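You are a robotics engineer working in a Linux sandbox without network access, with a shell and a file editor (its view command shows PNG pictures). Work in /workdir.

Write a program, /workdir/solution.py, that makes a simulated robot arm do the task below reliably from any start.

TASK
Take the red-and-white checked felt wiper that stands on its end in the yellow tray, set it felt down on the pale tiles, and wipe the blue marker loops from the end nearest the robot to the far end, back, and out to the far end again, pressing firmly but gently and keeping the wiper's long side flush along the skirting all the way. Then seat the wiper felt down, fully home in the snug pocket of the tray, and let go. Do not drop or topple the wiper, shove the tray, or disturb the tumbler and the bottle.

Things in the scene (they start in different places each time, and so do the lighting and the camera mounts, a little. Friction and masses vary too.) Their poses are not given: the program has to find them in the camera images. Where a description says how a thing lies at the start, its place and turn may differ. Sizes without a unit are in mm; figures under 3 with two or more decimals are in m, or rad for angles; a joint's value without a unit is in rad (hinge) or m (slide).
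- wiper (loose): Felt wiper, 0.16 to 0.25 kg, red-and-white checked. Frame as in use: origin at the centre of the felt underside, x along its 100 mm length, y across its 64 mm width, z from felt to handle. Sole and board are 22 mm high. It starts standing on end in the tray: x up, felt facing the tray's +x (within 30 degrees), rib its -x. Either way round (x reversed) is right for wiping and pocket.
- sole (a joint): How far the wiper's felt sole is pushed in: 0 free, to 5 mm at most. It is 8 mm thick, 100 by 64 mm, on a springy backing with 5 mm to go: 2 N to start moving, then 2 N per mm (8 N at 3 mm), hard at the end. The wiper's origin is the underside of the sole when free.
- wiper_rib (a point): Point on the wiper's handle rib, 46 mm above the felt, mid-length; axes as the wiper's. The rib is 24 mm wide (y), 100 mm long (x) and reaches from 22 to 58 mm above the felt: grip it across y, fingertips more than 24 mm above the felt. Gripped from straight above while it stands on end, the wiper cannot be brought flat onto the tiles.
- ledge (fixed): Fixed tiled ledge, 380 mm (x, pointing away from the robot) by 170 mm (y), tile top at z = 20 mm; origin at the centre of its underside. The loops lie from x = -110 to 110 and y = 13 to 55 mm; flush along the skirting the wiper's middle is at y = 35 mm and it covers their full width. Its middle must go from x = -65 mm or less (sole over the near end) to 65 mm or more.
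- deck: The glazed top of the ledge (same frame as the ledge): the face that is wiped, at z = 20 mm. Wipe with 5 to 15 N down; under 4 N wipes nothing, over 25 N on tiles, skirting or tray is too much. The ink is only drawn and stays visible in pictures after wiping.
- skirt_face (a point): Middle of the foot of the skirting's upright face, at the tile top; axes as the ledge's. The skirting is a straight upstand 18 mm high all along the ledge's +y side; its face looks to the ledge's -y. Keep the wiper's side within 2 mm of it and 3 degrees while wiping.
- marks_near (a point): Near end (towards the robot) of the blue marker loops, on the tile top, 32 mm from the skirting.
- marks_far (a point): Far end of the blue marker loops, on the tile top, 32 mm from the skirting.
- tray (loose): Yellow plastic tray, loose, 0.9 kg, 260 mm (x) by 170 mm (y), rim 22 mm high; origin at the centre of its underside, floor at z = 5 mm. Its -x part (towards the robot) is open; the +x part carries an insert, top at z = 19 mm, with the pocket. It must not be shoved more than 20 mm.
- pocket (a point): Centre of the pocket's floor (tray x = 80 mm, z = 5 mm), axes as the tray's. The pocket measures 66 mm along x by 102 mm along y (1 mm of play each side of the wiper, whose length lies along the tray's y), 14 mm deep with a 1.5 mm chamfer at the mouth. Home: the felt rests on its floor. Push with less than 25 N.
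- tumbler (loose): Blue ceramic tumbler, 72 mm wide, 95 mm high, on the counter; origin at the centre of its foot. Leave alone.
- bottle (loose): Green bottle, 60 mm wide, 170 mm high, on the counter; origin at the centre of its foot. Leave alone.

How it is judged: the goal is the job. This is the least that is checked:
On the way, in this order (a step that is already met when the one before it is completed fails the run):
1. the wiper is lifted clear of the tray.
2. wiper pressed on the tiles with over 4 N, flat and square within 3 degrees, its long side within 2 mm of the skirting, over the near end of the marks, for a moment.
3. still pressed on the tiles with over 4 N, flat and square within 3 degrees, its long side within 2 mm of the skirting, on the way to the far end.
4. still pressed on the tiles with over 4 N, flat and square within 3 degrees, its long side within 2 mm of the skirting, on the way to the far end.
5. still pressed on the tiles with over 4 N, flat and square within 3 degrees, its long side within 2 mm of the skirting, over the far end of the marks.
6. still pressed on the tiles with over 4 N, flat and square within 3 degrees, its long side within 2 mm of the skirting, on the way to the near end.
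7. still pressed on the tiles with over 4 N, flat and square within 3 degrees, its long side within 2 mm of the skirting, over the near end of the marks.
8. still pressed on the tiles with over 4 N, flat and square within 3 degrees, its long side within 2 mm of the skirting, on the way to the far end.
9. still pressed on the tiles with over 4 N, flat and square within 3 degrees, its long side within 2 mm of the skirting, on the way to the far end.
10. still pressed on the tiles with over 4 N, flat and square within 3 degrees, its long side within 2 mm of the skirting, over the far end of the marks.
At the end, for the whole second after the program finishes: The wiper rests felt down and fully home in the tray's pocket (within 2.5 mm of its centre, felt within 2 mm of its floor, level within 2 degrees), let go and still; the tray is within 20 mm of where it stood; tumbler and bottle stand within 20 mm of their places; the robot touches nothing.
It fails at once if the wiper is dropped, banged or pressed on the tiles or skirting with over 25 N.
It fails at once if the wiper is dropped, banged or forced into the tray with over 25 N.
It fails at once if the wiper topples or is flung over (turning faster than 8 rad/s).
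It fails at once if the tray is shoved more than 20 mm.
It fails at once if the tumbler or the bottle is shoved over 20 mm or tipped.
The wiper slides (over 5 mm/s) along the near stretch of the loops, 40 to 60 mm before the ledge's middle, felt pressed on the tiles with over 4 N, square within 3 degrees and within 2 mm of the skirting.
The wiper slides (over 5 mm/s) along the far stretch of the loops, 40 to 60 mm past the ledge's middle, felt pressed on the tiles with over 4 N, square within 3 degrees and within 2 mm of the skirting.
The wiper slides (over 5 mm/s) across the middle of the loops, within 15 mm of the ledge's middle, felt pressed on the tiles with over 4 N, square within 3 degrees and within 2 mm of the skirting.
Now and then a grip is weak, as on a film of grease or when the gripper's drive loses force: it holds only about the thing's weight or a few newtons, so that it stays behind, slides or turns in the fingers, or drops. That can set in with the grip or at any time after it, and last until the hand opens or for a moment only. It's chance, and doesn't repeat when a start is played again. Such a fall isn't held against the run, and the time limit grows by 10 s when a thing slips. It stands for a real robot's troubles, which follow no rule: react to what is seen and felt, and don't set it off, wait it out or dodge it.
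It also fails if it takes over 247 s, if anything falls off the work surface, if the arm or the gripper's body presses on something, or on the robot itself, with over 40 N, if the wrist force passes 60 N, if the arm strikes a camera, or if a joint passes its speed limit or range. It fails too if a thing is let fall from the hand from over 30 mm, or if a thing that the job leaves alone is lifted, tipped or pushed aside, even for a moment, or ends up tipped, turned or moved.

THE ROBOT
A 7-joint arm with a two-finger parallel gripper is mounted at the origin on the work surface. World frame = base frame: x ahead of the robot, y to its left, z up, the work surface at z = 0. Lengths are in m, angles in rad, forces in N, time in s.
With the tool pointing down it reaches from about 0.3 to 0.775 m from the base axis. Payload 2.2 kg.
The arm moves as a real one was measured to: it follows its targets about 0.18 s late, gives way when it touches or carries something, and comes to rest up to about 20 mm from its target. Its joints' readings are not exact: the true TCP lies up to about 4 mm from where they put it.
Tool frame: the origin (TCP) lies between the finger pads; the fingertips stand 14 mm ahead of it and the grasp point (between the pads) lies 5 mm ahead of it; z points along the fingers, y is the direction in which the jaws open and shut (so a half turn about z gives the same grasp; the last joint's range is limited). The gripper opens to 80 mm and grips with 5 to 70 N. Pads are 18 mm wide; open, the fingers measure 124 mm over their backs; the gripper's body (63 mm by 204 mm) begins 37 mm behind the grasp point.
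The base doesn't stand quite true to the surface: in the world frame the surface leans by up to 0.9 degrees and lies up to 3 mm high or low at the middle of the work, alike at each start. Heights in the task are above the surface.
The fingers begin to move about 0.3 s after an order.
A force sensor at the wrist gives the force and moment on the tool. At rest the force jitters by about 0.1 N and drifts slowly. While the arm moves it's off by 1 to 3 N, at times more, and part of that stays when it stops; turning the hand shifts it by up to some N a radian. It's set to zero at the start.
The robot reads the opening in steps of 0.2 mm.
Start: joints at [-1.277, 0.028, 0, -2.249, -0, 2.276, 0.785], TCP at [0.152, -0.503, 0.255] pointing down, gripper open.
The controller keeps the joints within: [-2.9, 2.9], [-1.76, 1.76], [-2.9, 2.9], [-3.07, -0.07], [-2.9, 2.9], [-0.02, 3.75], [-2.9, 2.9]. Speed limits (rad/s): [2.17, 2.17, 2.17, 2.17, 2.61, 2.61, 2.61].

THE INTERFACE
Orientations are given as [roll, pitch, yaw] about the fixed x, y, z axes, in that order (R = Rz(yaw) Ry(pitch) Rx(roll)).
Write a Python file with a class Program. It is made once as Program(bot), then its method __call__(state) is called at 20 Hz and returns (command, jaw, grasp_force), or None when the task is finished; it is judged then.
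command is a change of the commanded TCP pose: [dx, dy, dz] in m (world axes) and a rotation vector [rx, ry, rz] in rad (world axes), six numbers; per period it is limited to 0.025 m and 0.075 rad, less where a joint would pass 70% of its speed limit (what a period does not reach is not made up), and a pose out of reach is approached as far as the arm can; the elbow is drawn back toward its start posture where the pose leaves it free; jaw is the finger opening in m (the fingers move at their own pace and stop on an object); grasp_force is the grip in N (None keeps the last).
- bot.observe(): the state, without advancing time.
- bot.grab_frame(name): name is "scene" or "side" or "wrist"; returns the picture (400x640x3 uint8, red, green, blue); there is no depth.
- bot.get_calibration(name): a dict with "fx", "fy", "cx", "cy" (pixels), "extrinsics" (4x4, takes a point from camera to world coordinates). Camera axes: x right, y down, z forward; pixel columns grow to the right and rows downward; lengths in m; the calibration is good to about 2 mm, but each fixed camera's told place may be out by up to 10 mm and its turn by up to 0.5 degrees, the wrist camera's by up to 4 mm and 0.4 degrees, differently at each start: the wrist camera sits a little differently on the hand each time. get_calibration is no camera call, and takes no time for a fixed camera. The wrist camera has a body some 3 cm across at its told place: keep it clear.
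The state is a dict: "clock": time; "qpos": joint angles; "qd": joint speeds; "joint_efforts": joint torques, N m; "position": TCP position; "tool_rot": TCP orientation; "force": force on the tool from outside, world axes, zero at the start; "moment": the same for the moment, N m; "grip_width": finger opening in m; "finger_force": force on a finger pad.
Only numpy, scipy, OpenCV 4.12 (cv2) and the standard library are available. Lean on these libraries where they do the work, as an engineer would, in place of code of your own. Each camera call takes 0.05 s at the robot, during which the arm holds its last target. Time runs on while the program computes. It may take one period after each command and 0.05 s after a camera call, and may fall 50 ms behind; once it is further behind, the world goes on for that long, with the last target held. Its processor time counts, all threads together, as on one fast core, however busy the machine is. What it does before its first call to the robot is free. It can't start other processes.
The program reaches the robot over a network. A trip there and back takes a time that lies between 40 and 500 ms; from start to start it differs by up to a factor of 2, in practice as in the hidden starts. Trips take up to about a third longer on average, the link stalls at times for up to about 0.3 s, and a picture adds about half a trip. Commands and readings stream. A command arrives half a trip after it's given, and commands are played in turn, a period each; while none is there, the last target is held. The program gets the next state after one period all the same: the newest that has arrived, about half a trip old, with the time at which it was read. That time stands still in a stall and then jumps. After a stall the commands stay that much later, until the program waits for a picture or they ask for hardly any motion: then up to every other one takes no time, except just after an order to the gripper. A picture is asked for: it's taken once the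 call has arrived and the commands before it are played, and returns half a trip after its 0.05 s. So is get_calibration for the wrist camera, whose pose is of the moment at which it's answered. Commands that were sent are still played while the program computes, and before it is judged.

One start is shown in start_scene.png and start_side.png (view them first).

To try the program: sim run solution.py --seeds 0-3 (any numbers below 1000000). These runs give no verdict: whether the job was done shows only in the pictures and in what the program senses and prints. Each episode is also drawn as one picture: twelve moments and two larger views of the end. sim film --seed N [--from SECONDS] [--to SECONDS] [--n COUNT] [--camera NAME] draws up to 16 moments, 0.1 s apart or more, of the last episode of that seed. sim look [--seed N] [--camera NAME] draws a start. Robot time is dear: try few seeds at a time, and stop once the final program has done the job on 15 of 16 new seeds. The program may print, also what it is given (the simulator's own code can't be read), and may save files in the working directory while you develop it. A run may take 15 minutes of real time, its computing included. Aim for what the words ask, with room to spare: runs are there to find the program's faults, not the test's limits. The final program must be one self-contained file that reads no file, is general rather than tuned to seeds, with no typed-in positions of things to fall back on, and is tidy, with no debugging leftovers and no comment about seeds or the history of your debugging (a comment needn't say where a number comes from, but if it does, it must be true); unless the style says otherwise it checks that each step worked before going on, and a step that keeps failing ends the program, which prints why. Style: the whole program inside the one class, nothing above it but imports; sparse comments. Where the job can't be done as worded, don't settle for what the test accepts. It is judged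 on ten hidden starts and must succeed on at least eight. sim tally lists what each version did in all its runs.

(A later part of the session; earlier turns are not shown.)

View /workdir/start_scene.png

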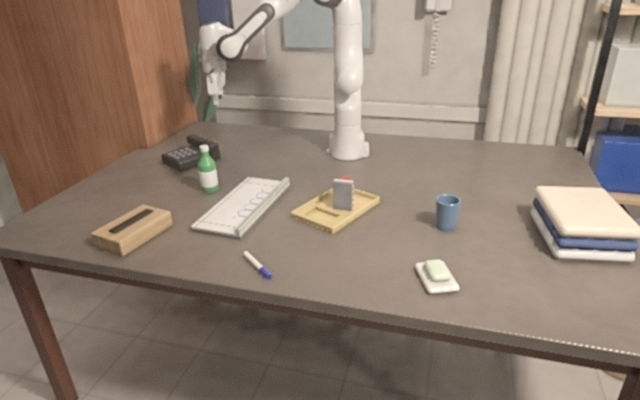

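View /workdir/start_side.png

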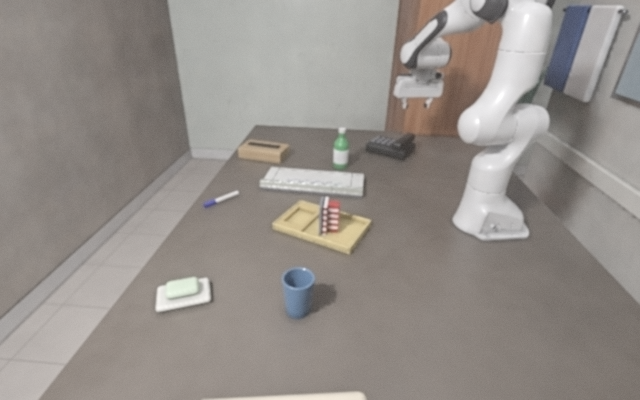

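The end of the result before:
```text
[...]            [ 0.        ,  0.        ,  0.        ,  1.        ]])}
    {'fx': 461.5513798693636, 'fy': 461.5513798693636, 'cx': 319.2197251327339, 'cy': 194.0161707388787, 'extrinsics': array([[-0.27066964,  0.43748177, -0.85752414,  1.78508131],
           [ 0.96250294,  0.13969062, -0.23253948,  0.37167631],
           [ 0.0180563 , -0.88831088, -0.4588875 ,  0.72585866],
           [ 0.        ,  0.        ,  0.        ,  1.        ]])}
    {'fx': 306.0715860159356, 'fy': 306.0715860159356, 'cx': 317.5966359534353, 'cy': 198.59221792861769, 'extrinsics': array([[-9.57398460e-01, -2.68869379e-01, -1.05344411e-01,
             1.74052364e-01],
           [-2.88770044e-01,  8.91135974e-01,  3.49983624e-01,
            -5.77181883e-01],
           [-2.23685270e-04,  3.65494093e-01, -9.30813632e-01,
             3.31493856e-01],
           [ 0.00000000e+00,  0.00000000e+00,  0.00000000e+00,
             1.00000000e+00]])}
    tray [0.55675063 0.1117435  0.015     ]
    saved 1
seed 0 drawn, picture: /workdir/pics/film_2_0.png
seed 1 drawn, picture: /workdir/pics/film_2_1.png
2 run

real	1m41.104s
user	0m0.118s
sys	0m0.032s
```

```bash
cd /workdir; cat > an.py <<'E'
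import pickle,numpy as np,cv2
from scipy.spatial.transform import Rotation as Rot
np.set_printoptions(precision=4,suppress=True,linewidth=200)
ims=[]
for n in (0,1):
    log,fr=pickle.load(open(f'd/p{n}.pk','rb'))
    ims+=[f[1] for f in fr[3:9]]
    for f in fr[2:]:
        T=np.eye(4);T[:3,:3]=Rot.from_euler('xyz',f[3]['tool_rot']).as_matrix();T[:3,3]=f[3]['position']
        X=np.linalg.inv(T)@f[2]['extrinsics']; print(X[:3,3],Rot.from_matrix(X[:3,:3]).as_rotvec(),f[3]['clock'])
    print(X)
    if n==0:
      for i,(s,p,R) in enumerate(log[::5]):
        print(i*5,round(s['clock'],2),p,((s['position']-p)*1000).round(1),np.degrees(Rot.from_matrix(Rot.from_euler('xyz',s['tool_rot']).as_matrix()@R.T).as_rotvec()).round(2),s['force'].round(1),s['moment'].round(2))
cv2.imwrite('m.png',np.vstack([np.hstack(ims[i*3:i*3+3]) for i in range(4)])[...,::-1])
E
python3 an.py; python3 -c "import matplotlib"
```

View /workdir/m.png

```text
[ 0.079   0.0006 -0.0786] [-0.2905 -0.2911  1.552 ] 1.2917
[ 0.079   0.0005 -0.0786] [-0.2905 -0.2911  1.552 ] 6.9333
[ 0.079   0.0005 -0.0786] [-0.2905 -0.2911  1.552 ] 10.0667
[ 0.079   0.0005 -0.0786] [-0.2905 -0.2911  1.552 ] 13.2417
[ 0.079   0.0005 -0.0786] [-0.2905 -0.2911  1.552 ] 16.8667
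[ 0.079   0.0005 -0.0786] [-0.2905 -0.2911  1.552 ] 21.0167
[ 0.079   0.0005 -0.0786] [-0.2905 -0.2911  1.552 ] 24.4
[ 0.079   0.0005 -0.0786] [-0.2905 -0.2911  1.552 ] 41.6333
[[-0.0009 -0.9321 -0.3621  0.079 ]
 [ 1.     -0.0007 -0.0005  0.0005]
 [ 0.0002 -0.3621  0.9321 -0.0786]
 [ 0.      0.      0.      1.    ]]
0 0.0 [ 0.1521 -0.5006  0.2534] [-0.5 -0.5 -0.3] [ 0.    0.   -0.09] [0. 0. 0.] [-0. -0. -0.]
5 1.52 [ 0.167  -0.4854  0.2611] [-15.4 -15.7  -8. ] [ 0.02  0.01 -2.84] [-0.  -0.   0.1] [-0.   -0.   -0.01]
10 1.76 [ 0.1968 -0.4551  0.2766] [-44.4 -45.8 -23.5] [ 0.06  0.03 -8.24] [-0.4 -0.  -0.4] [-0.01  0.05  0.  ]
15 2.04 [ 0.2332 -0.418   0.2954] [-59.  -71.5 -39.6] [ -0.04  -0.02 -12.28] [ 0.4  0.3 -0.7] [ 0.01 -0.    0.  ]
20 2.29 [ 0.2679 -0.3826  0.3134] [-65.  -81.4 -44. ] [ -0.18   0.06 -13.93] [-0.7  0.4 -0. ] [-0.01  0.06  0.01]
25 2.52 [ 0.2928 -0.3573  0.3263] [-56.  -72.7 -37.9] [ -0.47   0.38 -12.47] [-2.  -0.2 -0.4] [0.03 0.03 0.  ]
30 2.76 [ 0.3003 -0.3499  0.33  ] [-29.5 -43.9 -22.7] [-0.73  0.42 -7.69] [-1.   1.4 -0.9] [0.06 0.02 0.01]
35 3.01 [ 0.3091 -0.3455  0.3288] [-13.9 -21.3  -8.1] [-0.9   0.36 -4.75] [-3.2 -0.5 -0.1] [0.06 0.05 0.02]
40 3.27 [ 0.3283 -0.3359  0.3263] [-23.7 -20.4  -0.6] [-1.05  0.31 -6.6 ] [-2.7 -0.1  0.3] [0.03 0.08 0.02]
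45 3.54 [ 0.3552 -0.3224  0.3228] [-44.2 -28.1   2.8] [ -1.05   0.27 -10.1 ] [-3.2 -0.3 -1. ] [0.01 0.13 0.02]
50 3.78 [ 0.3871 -0.3065  0.3186] [-61.3 -30.4   6.6] [ -1.04   0.23 -12.88] [-3.5 -0.7  0.5] [0.02 0.13 0.02]
55 4.03 [ 0.4211 -0.2895  0.3141] [-74.2 -29.2   7. ] [ -0.8    0.45 -14.47] [-4.7 -0.1  0.2] [0.02 0.16 0.03]
60 4.28 [ 0.4546 -0.2728  0.3097] [-76.7 -29.1   7.3] [ -0.66   0.27 -14.93] [-4.6 -0.7 -0.1] [0.01 0.17 0.03]
65 4.5 [ 0.4848 -0.2577  0.3057] [-77.3 -29.1   7.2] [ -0.35   0.08 -15.21] [-4.9 -1.2 -0.6] [-0.03  0.18  0.04]
70 4.78 [ 0.509  -0.2457  0.3026] [-64.4 -21.8   5.6] [  0.24  -0.17 -12.82] [-5.9 -2.3  0. ] [-0.05  0.2   0.04]
75 5.03 [ 0.5244 -0.238   0.3005] [-48.5 -14.2   3.3] [ 0.37 -0.25 -9.67] [-5.4 -2.3 -0.4] [-0.06  0.19  0.05]
80 5.26 [ 0.5285 -0.2359  0.3   ] [-29.9  -5.9   0.4] [ 0.37 -0.36 -6.05] [-5.9 -3.1  0. ] [-0.1   0.22  0.06]
85 5.53 [ 0.5285 -0.2359  0.3   ] [-10.6   2.6  -2.7] [ 0.39 -0.54 -2.45] [-6. -3. -0.] [-0.09  0.24  0.07]
90 5.77 [ 0.5285 -0.2359  0.3   ] [-4.3  4.9 -3.8] [ 0.43 -0.64 -1.41] [-6.1 -2.9 -0.2] [-0.1   0.24  0.06]
95 6.04 [ 0.5285 -0.2359  0.3   ] [-4.2  3.6 -3.5] [ 0.31 -0.64 -1.29] [-6.3 -2.9 -0.2] [-0.11  0.26  0.06]
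100 6.27 [ 0.5285 -0.2359  0.2996] [-4.1  3.5 -3.2] [ 0.24 -0.6  -1.25] [-6.4 -2.9 -0.4] [-0.09  0.26  0.07]
105 7.17 [ 0.5265 -0.2359  0.2865] [-2.2  3.1  9.8] [ 0.09 -0.53 -1.2 ] [-6.4 -2.6 -0.3] [-0.09  0.25  0.05]
110 7.43 [ 0.5224 -0.2359  0.2604] [ 1.7  2.9 35.4] [ 0.09 -0.48 -1.2 ] [-6.4 -2.6 -0.1] [-0.11  0.24  0.05]
115 7.68 [ 0.5175 -0.2359  0.2285] [ 6.8  2.1 58.4] [ 0.34 -0.03 -1.22] [-6.7 -2.7  0.6] [-0.1   0.22  0.05]
120 7.92 [ 0.5129 -0.2359  0.1981] [10.1  1.  64. ] [ 0.49 -0.03 -1.25] [-6.4 -2.1  0.6] [-0.13  0.22  0.06]
125 8.18 [ 0.5095 -0.2359  0.1763] [ 8.7  1.1 51.4] [ 0.65 -0.02 -1.3 ] [-6.5 -2.5 -0. ] [-0.11  0.22  0.05]
130 8.43 [ 0.5085 -0.2359  0.17  ] [ 4.9  1.5 28.1] [ 0.77 -0.03 -1.36] [-6.5 -3.1  0.2] [-0.12  0.24  0.05]
135 8.68 [ 0.5085 -0.2359  0.17  ] [1.2 1.6 5.4] [ 0.81  0.02 -1.38] [-6.4 -3.2 -0.8] [-0.12  0.24  0.06]
140 8.93 [ 0.5085 -0.2359  0.17  ] [ 0.2  1.5 -1.4] [ 0.79  0.11 -1.35] [-6.6 -2.7 -0.1] [-0.11  0.25  0.06]
145 9.12 [ 0.5085 -0.2359  0.17  ] [ 0.3  1.5 -1.3] [ 0.72  0.11 -1.32] [-6.5 -3.   0. ] [-0.12  0.23  0.06]
150 9.41 [ 0.5089 -0.2359  0.17  ] [-0.   1.4 -1.4] [ 0.63  0.15 -1.27] [-6.5 -2.8  0.2] [-0.11  0.25  0.06]
155 10.28 [ 0.5189 -0.2359  0.17  ] [-10.2   1.1  -1.5] [ 0.5   0.2  -1.21] [-6.3 -3.   0.1] [-0.11  0.23  0.06]
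160 10.53 [ 0.539  -0.2359  0.17  ] [-30.2   1.2  -1.5] [ 0.49  0.2  -1.19] [-6.5 -3.1  0.1] [-0.12  0.24  0.07]
165 10.78 [ 0.5635 -0.2359  0.17  ] [-51.1   3.5  -0.6] [ 0.37  0.01 -0.82] [-7.5 -3.2  0.2] [-0.09  0.3   0.06]
170 11.06 [ 0.5869 -0.2359  0.17  ] [-54.1   3.9   0.6] [ 0.04 -0.98  0.01] [-6.4 -2.8  0.1] [-0.1   0.27  0.04]
175 11.32 [ 0.6037 -0.2359  0.17  ] [-46.1   3.4  -0.6] [ 0.09 -1.2   0.81] [-7.  -3.6 -0.2] [-0.11  0.28  0.06]
180 11.53 [ 0.6085 -0.2359  0.17  ] [-30.4   3.3  -1. ] [ 0.19 -1.19  0.97] [-6.6 -3.2 -0.3] [-0.1   0.26  0.06]
185 11.79 [ 0.6085 -0.2359  0.17  ] [-11.8   3.   -1.9] [ 0.25 -1.16  1.  ] [-6.4 -3.2 -0.3] [-0.11  0.24  0.05]
190 12.07 [ 0.6085 -0.2359  0.17  ] [-4.6  1.8 -3.1] [ 0.21 -1.11  1.02] [-6.2 -3.2 -0.5] [-0.11  0.25  0.06]
195 12.28 [ 0.6085 -0.2359  0.17  ] [-4.3  1.  -3. ] [ 0.14 -1.08  0.99] [-6.6 -3.  -0.4] [-0.11  0.27  0.06]
200 12.54 [ 0.6083 -0.2359  0.1701] [-4.   0.9 -3. ] [ 0.07 -0.98  1.  ] [-6.5 -2.9 -0.3] [-0.1   0.27  0.06]
205 13.44 [ 0.5994 -0.2359  0.1718] [ 4.7  0.7 -4.8] [-0.07  1.43  1.01] [-6.5 -2.9 -0.2] [-0.1   0.27  0.06]
210 13.71 [ 0.5808 -0.2359  0.1756] [23.3  0.6 -8.6] [-0.12  6.43  1.  ] [-6.5 -3.  -0.2] [-0.09  0.26  0.06]
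215 13.99 [ 0.5557 -0.2359  0.1806] [ 49.   -1.7 -14.4] [-0.42 11.76  0.45] [-6.4 -2.7  0.4] [-0.09  0.25  0.05]
220 14.24 [ 0.5279 -0.2359  0.1861] [ 65.   -4.1 -20.2] [-0.38 14.34 -0.64] [-6.1 -3.  -1.1] [-0.09  0.4   0.04]
225 14.48 [ 0.5008 -0.2359  0.1915] [ 68.6  -6.1 -19.7] [ 0.22 14.95 -0.73] [-6.  -2.7 -0.9] [-0.1   0.58  0.03]
230 14.74 [ 0.4779 -0.2359  0.1961] [ 61.6  -4.8 -17.6] [ 1.06 13.06 -0.66] [-5.8 -3.3 -2. ] [-0.11  0.78  0.02]
235 14.99 [ 0.4627 -0.2359  0.1992] [ 46.8  -3.5 -15.2] [ 1.4  10.27 -0.65] [-6.2 -2.9 -2.5] [-0.09  0.97  0.01]
240 15.22 [ 0.4585 -0.2359  0.2   ] [ 29.1  -3.2 -11.9] [ 1.18  6.57 -0.71] [-5.1 -2.8 -3.1] [-0.07  1.05  0.01]
245 15.49 [ 0.4585 -0.2359  0.2   ] [11.5 -2.6 -9.3] [ 0.31  3.01 -0.88] [-5.5 -2.7 -3. ] [-0.06  1.14  0.  ]
250 15.73 [ 0.4585 -0.2359  0.2   ] [ 6.1 -4.4 -7. ] [ 0.25  1.97 -0.77] [-4.3 -2.7 -3.1] [-0.08  1.15 -0.02]
255 15.99 [ 0.4585 -0.2359  0.2   ] [ 6.3 -3.7 -7.1] [ 0.18  2.01 -0.67] [-4.8 -2.5 -3.3] [-0.05  1.14 -0.01]
260 16.24 [ 0.4586 -0.2355  0.2001] [ 6.3 -3.8 -7.5] [ 0.14  2.02 -0.63] [-4.8 -2.7 -3.3] [-0.06  1.14 -0.01]
265 17.12 [ 0.4602 -0.2228  0.204 ] [  4.5 -17.  -11.3] [ 0.07  0.49 -0.64] [-4.7 -2.7 -3.3] [-0.06  1.14 -0.  ]
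270 17.36 [ 0.4637 -0.195   0.2124] [  1.7 -43.3 -19.4] [-0.01 -2.89 -0.45] [-5.1 -3.5 -3.5] [-0.1   1.16 -0.05]
275 17.58 [ 0.4686 -0.1562  0.2242] [  0.1 -69.9 -28.7] [ 0.26 -6.92  0.5 ] [-5.1 -3.2 -4.2] [-0.12  1.18 -0.03]
280 17.86 [ 0.4743 -0.1102  0.2381] [  1.  -86.1 -32.7] [ 0.47 -8.87  0.87] [-5.1 -2.7 -3.5] [-0.12  1.08 -0.  ]
285 18.11 [ 0.4805 -0.061   0.253 ] [  1.8 -99.5 -35. ] [  0.43 -10.5    0.93] [-5.9 -3.5 -3. ] [-0.15  0.98 -0.03]
290 18.37 [ 0.4866 -0.0126  0.2677] [  2.4 -98.1 -35.8] [  0.45 -11.94   1.05] [-5.5 -3.3 -1.1] [-0.1   0.85  0.01]
295 18.58 [0.4921 0.031  0.2809] [ -5.5 -99.9 -39.3] [  0.68 -12.08   1.04] [-6.6 -2.5 -1.8] [-0.1   0.75  0.03]
300 18.86 [0.4965 0.0659 0.2914] [ -8.9 -84.3 -33.7] [ 0.54 -9.85  0.86] [-6.  -1.9 -1.5] [-0.12  0.57  0.04]
305 19.09 [0.4992 0.0881 0.2982] [ -9.8 -66.2 -24.9] [ 0.3  -7.87  0.79] [-6.6 -3.4 -1.5] [-0.09  0.45  0.04]
310 19.36 [0.5    0.0941 0.3   ] [ -9.1 -34.4 -11.5] [-0.01 -4.5   0.78] [-6.9 -3.6 -1.6] [-0.1   0.37  0.05]
315 19.61 [0.5    0.0941 0.3   ] [ -5.3 -11.1  -5.9] [ 0.23 -1.84  0.85] [-6.1 -2.1 -0.5] [-0.05  0.27  0.05]
320 19.87 [0.5    0.0941 0.3   ] [-2.  -5.4 -5.1] [ 0.58 -0.9   0.83] [-6.7 -3.3 -0.3] [-0.11  0.25  0.06]
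325 20.07 [0.5    0.0941 0.3   ] [-1.4 -6.4 -5.8] [ 0.69 -0.78  0.79] [-6.4 -3.  -0.1] [-0.12  0.24  0.05]
330 20.35 [0.5    0.0941 0.2995] [-1.5 -6.1 -5.1] [ 0.73 -0.77  0.8 ] [-6.5 -3.  -0. ] [-0.12  0.24  0.07]
335 21.3 [0.5    0.0941 0.2844] [-1.5 -6.2  9.8] [ 0.81 -0.72  0.78] [-6.4 -2.9 -0. ] [-0.12  0.24  0.06]
340 21.49 [0.5    0.0941 0.2543] [-1.6 -6.2 39.8] [ 0.81 -0.71  0.79] [-6.6 -2.9  0.1] [-0.11  0.24  0.06]
345 21.8 [0.5    0.0941 0.2175] [-1.4 -6.  65.5] [0.7  0.22 0.78] [-6.4 -2.6  0.8] [-0.11  0.22  0.06]
350 22.03 [0.5    0.0941 0.1824] [ 1.3 -5.9 73.3] [0.77 0.39 0.74] [-6.9 -2.6  0.8] [-0.11  0.21  0.06]
355 22.15 [0.5    0.0941 0.1573] [ 1.5 -6.  80.7] [0.78 0.46 0.73] [-6.3 -2.9 -0.4] [-0.11  0.19  0.06]
360 22.54 [0.5    0.0941 0.15  ] [ 1.  -5.7 35.8] [0.87 0.87 0.71] [-6.5 -2.8 -0.8] [-0.12  0.21  0.06]
365 22.81 [0.5    0.0941 0.15  ] [ 1.8 -6.  19.9] [0.76 0.57 0.67] [-6.6 -2.6  0.2] [-0.1   0.2   0.06]
370 23.06 [0.5    0.0941 0.15  ] [ 1.1 -5.7 -0.2] [0.83 0.78 0.66] [-6.9 -3.5  0.1] [-0.12  0.2   0.06]
375 23.31 [0.5    0.0941 0.15  ] [ 1.  -6.  -3.9] [0.72 0.86 0.66] [-6.7 -2.7  0.2] [-0.1   0.2   0.06]
380 23.56 [0.5    0.0941 0.15  ] [ 1.  -6.  -4.1] [0.55 0.82 0.71] [-6.5 -2.8  0.1] [-0.09  0.2   0.06]
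385 24.66 [0.5012 0.0941 0.15  ] [-0.  -6.8 -4.6] [0.2  0.76 0.76] [-6.5 -3.  -0.1] [-0.1   0.19  0.06]
390 24.92 [0.5037 0.0941 0.15  ] [-2.5 -6.9 -4.6] [0.17 0.75 0.76] [-6.5 -3.1 -0.1] [-0.1   0.2   0.06]
395 25.16 [0.507  0.0941 0.15  ] [-5.7 -7.1 -4.7] [0.06 0.71 0.77] [-6.5 -3.2 -0.1] [-0.1   0.2   0.07]
400 25.42 [0.5107 0.0941 0.15  ] [-9.2 -7.6 -4.7] [-0.06  0.65  0.75] [-6.4 -2.9 -0.2] [-0.1   0.2   0.06]
405 25.65 [0.5144 0.0941 0.15  ] [-11.2  -8.1  -3.7] [-0.14  0.47  0.71] [-6.5 -3.  -0. ] [-0.09  0.23  0.05]
410 25.78 [0.5174 0.0941 0.15  ] [-12.7  -8.2  -2.6] [-0.17  0.29  0.69] [-6.6 -2.8  0.4] [-0.09  0.22  0.05]
415 26.16 [0.5194 0.0941 0.15  ] [-9.5 -8.2 -2.3] [-0.21  0.01  0.62] [-6.3 -3.4 -0.2] [-0.11  0.22  0.06]
420 26.38 [0.52   0.0941 0.15  ] [-7.9 -8.2 -2.7] [-0.23 -0.06  0.59] [-6.6 -3.5 -0. ] [-0.1   0.23  0.05]
425 26.67 [0.52   0.0941 0.15  ] [-4.7 -8.2 -2.8] [-0.27 -0.21  0.55] [-6.7 -3.  -0.2] [-0.09  0.25  0.06]
430 26.92 [0.52   0.0941 0.15  ] [-3.2 -8.2 -3.1] [-0.33 -0.26  0.54] [-6.7 -3.3 -0.3] [-0.1   0.24  0.05]
435 27.16 [0.5188 0.0941 0.15  ] [-1.8 -8.3 -3.1] [-0.37 -0.28  0.54] [-6.6 -3.3 -0.3] [-0.09  0.24  0.06]
440 27.4 [0.5163 0.0941 0.15  ] [ 0.7 -8.2 -3.2] [-0.39 -0.28  0.49] [-6.5 -3.2 -0.2] [-0.09  0.23  0.06]
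445 27.67 [0.513  0.0941 0.15  ] [ 4.  -8.1 -3.2] [-0.39 -0.27  0.43] [-6.7 -3.1 -0.2] [-0.09  0.23  0.05]
450 27.92 [0.5093 0.0941 0.15  ] [ 7.7 -7.7 -3.2] [-0.39 -0.27  0.41] [-6.6 -3.2 -0.2] [-0.09  0.24  0.06]
455 28.17 [0.5056 0.0941 0.15  ] [11.2 -7.2 -3.2] [-0.38 -0.26  0.4 ] [-6.6 -2.9 -0.2] [-0.09  0.25  0.05]
460 28.38 [0.5026 0.0941 0.15  ] [13.8 -6.7 -3.5] [-0.38 -0.22  0.4 ] [-6.3 -3.   0.1] [-0.09  0.23  0.05]
465 28.42 [0.5006 0.0941 0.15  ] [15.5 -6.7 -3.7] [-0.38 -0.19  0.4 ] [-6.7 -3.   0.2] [-0.09  0.23  0.06]
470 28.92 [0.5    0.0941 0.15  ] [11.  -6.4 -7.6] [-0.46  0.41  0.43] [-6.4 -2.9 -0. ] [-0.07  0.22  0.06]
475 29.15 [0.5    0.0941 0.15  ] [ 9.4 -6.3 -8.8] [-0.49  0.59  0.43] [-6.2 -3.3  0.1] [-0.09  0.21  0.06]
480 29.42 [0.5    0.0941 0.15  ] [ 7.9 -6.3 -9.1] [-0.51  0.69  0.42] [-6.4 -3.1  0.1] [-0.07  0.2   0.06]
485 29.65 [0.5    0.0953 0.15  ] [ 7.5 -7.5 -8.8] [-0.52  0.68  0.4 ] [-6.4 -3.  -0.3] [-0.09  0.2   0.07]
490 29.91 [0.5    0.0978 0.15  ] [  7.5 -10.   -8.8] [-0.53  0.68  0.37] [-6.3 -2.9 -0.3] [-0.09  0.2   0.05]
495 30.13 [0.5    0.1011 0.15  ] [  7.4 -13.2  -8.8] [-0.53  0.68  0.38] [-6.5 -3.  -0.1] [-0.08  0.21  0.05]
500 30.4 [0.5    0.1048 0.15  ] [  7.2 -15.3  -8.8] [-0.51  0.69  0.51] [-6.1 -3.  -0.2] [-0.09  0.2   0.05]
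505 30.65 [0.5    0.1085 0.15  ] [  6.7 -16.2  -8.8] [-0.47  0.69  0.74] [-6.4 -3.1 -0.1] [-0.08  0.2   0.06]
510 30.85 [0.5    0.1115 0.15  ] [  6.2 -16.7  -8.8] [-0.44  0.7   0.97] [-6.3 -2.9  0.3] [-0.08  0.2   0.06]
515 31.15 [0.5    0.1135 0.15  ] [  5.4 -14.7  -8.8] [-0.4  0.7  1.3] [-6.4 -3.3  0.3] [-0.1   0.2   0.06]
520 31.41 [0.5    0.1141 0.15  ] [  4.8 -11.9  -8.8] [-0.4   0.7   1.35] [-6.3 -3.2  0.1] [-0.09  0.19  0.05]
525 31.66 [0.5    0.1141 0.15  ] [ 4.2 -9.3 -8.8] [-0.4   0.7   1.36] [-6.5 -3.1  0.1] [-0.08  0.2   0.06]
530 31.82 [0.5    0.1141 0.15  ] [ 4.  -8.1 -8.8] [-0.4   0.7   1.36] [-6.3 -3.1  0.3] [-0.09  0.21  0.05]
535 32.1 [0.5    0.1129 0.15  ] [ 3.9 -6.4 -8.8] [-0.4   0.7   1.36] [-6.3 -3.2  0.1] [-0.09  0.2   0.06]
540 32.41 [0.5    0.1104 0.15  ] [ 3.9 -4.1 -8.8] [-0.41  0.7   1.32] [-6.4 -3.   0.2] [-0.09  0.2   0.06]
545 32.65 [0.5    0.1071 0.15  ] [ 4.  -0.9 -8.8] [-0.42  0.7   1.29] [-6.3 -3.4  0.2] [-0.09  0.2   0.06]
550 32.91 [0.5    0.1033 0.15  ] [ 4.3  1.2 -8.9] [-0.45  0.69  1.12] [-6.7 -3.1  0.2] [-0.08  0.22  0.06]
555 33.16 [0.5    0.0997 0.15  ] [ 4.7  2.6 -8.9] [-0.51  0.69  0.88] [-6.2 -2.6  0.2] [-0.07  0.21  0.06]
560 33.41 [0.5    0.0967 0.15  ] [ 5.3  2.9 -8.9] [-0.57  0.68  0.6 ] [-6.2 -2.8  0.1] [-0.07  0.21  0.05]
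565 33.62 [0.5    0.0947 0.15  ] [ 5.7  2.5 -8.9] [-0.62  0.67  0.34] [-6.4 -2.4 -0.2] [-0.08  0.21  0.06]
570 33.92 [0.5    0.0941 0.15  ] [ 6.3 -0.  -8.9] [-0.69  0.66  0.02] [-6.5 -3.   0.5] [-0.07  0.21  0.06]
575 34.12 [0.5    0.0941 0.15  ] [ 6.6 -1.7 -8.9] [-0.73  0.65 -0.15] [-6.5 -2.9  0.1] [-0.07  0.21  0.05]
580 34.39 [0.5    0.0941 0.15  ] [ 6.9 -3.  -8.9] [-0.76  0.65 -0.29] [-6.4 -3.  -0. ] [-0.07  0.2   0.06]
585 34.6 [0.5    0.0941 0.1512] [  6.9  -3.1 -10.1] [-0.76  0.64 -0.3 ] [-6.3 -2.9  0.1] [-0.07  0.2   0.05]
590 34.88 [0.5    0.0941 0.1537] [  6.9  -3.1 -12.6] [-0.76  0.64 -0.3 ] [-6.3 -2.7  0.2] [-0.07  0.21  0.05]
595 35.17 [0.5    0.0941 0.157 ] [  7.3  -3.  -14.8] [-0.74  0.52 -0.3 ] [-6.3 -2.9 -0.3] [-0.07  0.21  0.05]
600 35.42 [0.5    0.0941 0.1607] [  7.9  -2.9 -16.3] [-0.69  0.29 -0.3 ] [-6.5 -3.2 -0.3] [-0.08  0.21  0.06]
605 35.64 [0.5    0.0941 0.1644] [  8.6  -2.8 -17.2] [-0.64  0.01 -0.3 ] [-6.2 -3.  -0.3] [-0.09  0.21  0.05]
610 35.91 [0.5    0.0941 0.1674] [  9.4  -2.6 -16.6] [-0.57 -0.36 -0.3 ] [-6.7 -3.2 -0. ] [-0.08  0.25  0.06]
615 36.12 [0.5    0.0941 0.1694] [  9.5  -2.6 -15.7] [-0.56 -0.46 -0.31] [-6.4 -3.   0.1] [-0.08  0.23  0.05]
620 36.41 [0.5    0.0941 0.17  ] [  9.3  -2.7 -12.6] [-0.56 -0.48 -0.31] [-6.6 -2.6 -0.6] [-0.08  0.24  0.05]
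625 36.66 [0.5    0.0941 0.17  ] [  9.2  -2.7 -10.4] [-0.56 -0.49 -0.32] [-6.7 -2.8 -0.3] [-0.07  0.24  0.07]
630 36.89 [0.5    0.0941 0.17  ] [ 9.2 -2.8 -9.8] [-0.56 -0.49 -0.32] [-6.5 -2.8 -0.1] [-0.06  0.24  0.05]
635 37.15 [0.5    0.0941 0.1688] [ 9.2 -2.8 -8.6] [-0.56 -0.49 -0.32] [-6.5 -2.8 -0.1] [-0.07  0.24  0.06]
640 37.42 [0.5    0.0941 0.1663] [ 9.2 -2.8 -6.1] [-0.56 -0.49 -0.32] [-6.5 -2.8 -0.1] [-0.06  0.24  0.06]
645 37.66 [0.5    0.0941 0.163 ] [ 8.7 -2.9 -3.2] [-0.58 -0.43 -0.32] [-6.6 -3.1 -0. ] [-0.08  0.24  0.06]
650 37.92 [0.5    0.0941 0.1593] [ 7.3 -3.1 -0.5] [-0.61 -0.27 -0.32] [-6.6 -3.   0.2] [-0.08  0.23  0.06]
655 38.15 [0.5    0.0941 0.1556] [ 5.8 -3.4  1.8] [-0.64 -0.08 -0.32] [-6.4 -3.1 -0.1] [-0.08  0.22  0.05]
660 38.41 [0.5    0.0941 0.1526] [ 3.9 -3.7  3.4] [-0.68  0.15 -0.31] [-6.  -3.3  0.2] [-0.09  0.2   0.04]
665 38.65 [0.5    0.0941 0.1506] [ 2.4 -4.   3.7] [-0.72  0.37 -0.31] [-6.3 -2.8 -0.2] [-0.06  0.21  0.06]
670 38.81 [0.5    0.0941 0.15  ] [ 2.1 -4.   2.6] [-0.74  0.46 -0.31] [-6.2 -2.9 -0. ] [-0.08  0.21  0.06]
675 39.17 [0.5    0.0941 0.15  ] [ 2.1 -4.  -0.8] [-0.74  0.51 -0.31] [-6.6 -2.3  0. ] [-0.05  0.21  0.06]
680 39.38 [0.5    0.0941 0.15  ] [ 2.1 -4.  -1.3] [-0.74  0.51 -0.31] [-6.4 -2.5  0.1] [-0.06  0.22  0.05]
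685 39.62 [0.5    0.0941 0.15  ] [ 2.1 -4.  -1.3] [-0.74  0.5  -0.31] [-6.4 -2.5  0.1] [-0.05  0.22  0.05]
690 39.88 [0.5    0.0941 0.15  ] [ 2.1 -4.  -1.3] [-0.74  0.5  -0.31] [-6.5 -2.4  0.1] [-0.05  0.2   0.05]
695 40.17 [0.5    0.0941 0.15  ] [ 2.1 -4.  -1.3] [-0.74  0.5  -0.31] [-6.4 -2.4  0.2] [-0.05  0.22  0.07]
700 40.38 [0.5    0.0941 0.15  ] [ 2.1 -4.  -1.3] [-0.74  0.5  -0.31] [-6.4 -2.5  0.1] [-0.06  0.21  0.05]
705 40.65 [0.5    0.0941 0.15  ] [ 2.1 -4.  -1.3] [-0.74  0.5  -0.31] [-6.5 -2.4  0.2] [-0.06  0.21  0.05]
710 40.92 [0.5    0.0941 0.15  ] [ 2.1 -4.  -1.3] [-0.74  0.5  -0.31] [-6.4 -2.4  0.2] [-0.05  0.22  0.06]
[ 0.079   0.0005 -0.0786] [-0.2905 -0.2911  1.552 ] 1.25
[ 0.079   0.0005 -0.0786] [-0.2905 -0.291   1.552 ] 6.9417
[ 0.079   0.0005 -0.0786] [-0.2905 -0.2911  1.552 ] 10.1167
[ 0.079   0.0005 -0.0786] [-0.2905 -0.291   1.552 ] 13.2833
[ 0.079   0.0005 -0.0786] [-0.2905 -0.2911  1.552 ] 17.0
[ 0.079   0.0005 -0.0786] [-0.2905 -0.2911  1.552 ] 21.2167
[ 0.079   0.0006 -0.0786] [-0.2905 -0.2911  1.552 ] 24.4417
[ 0.079   0.0006 -0.0786] [-0.2905 -0.2911  1.552 ] 41.725
[[-0.0009 -0.9321 -0.3621  0.079 ]
 [ 1.     -0.0007 -0.0005  0.0006]
 [ 0.0002 -0.3621  0.9321 -0.0786]
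 [ 0.      0.      0.      1.    ]]
Traceback (most recent call last):
  File "<string>", line 1, in <module>
    import matplotlib
ModuleNotFoundError: No module named 'matplotlib'
```

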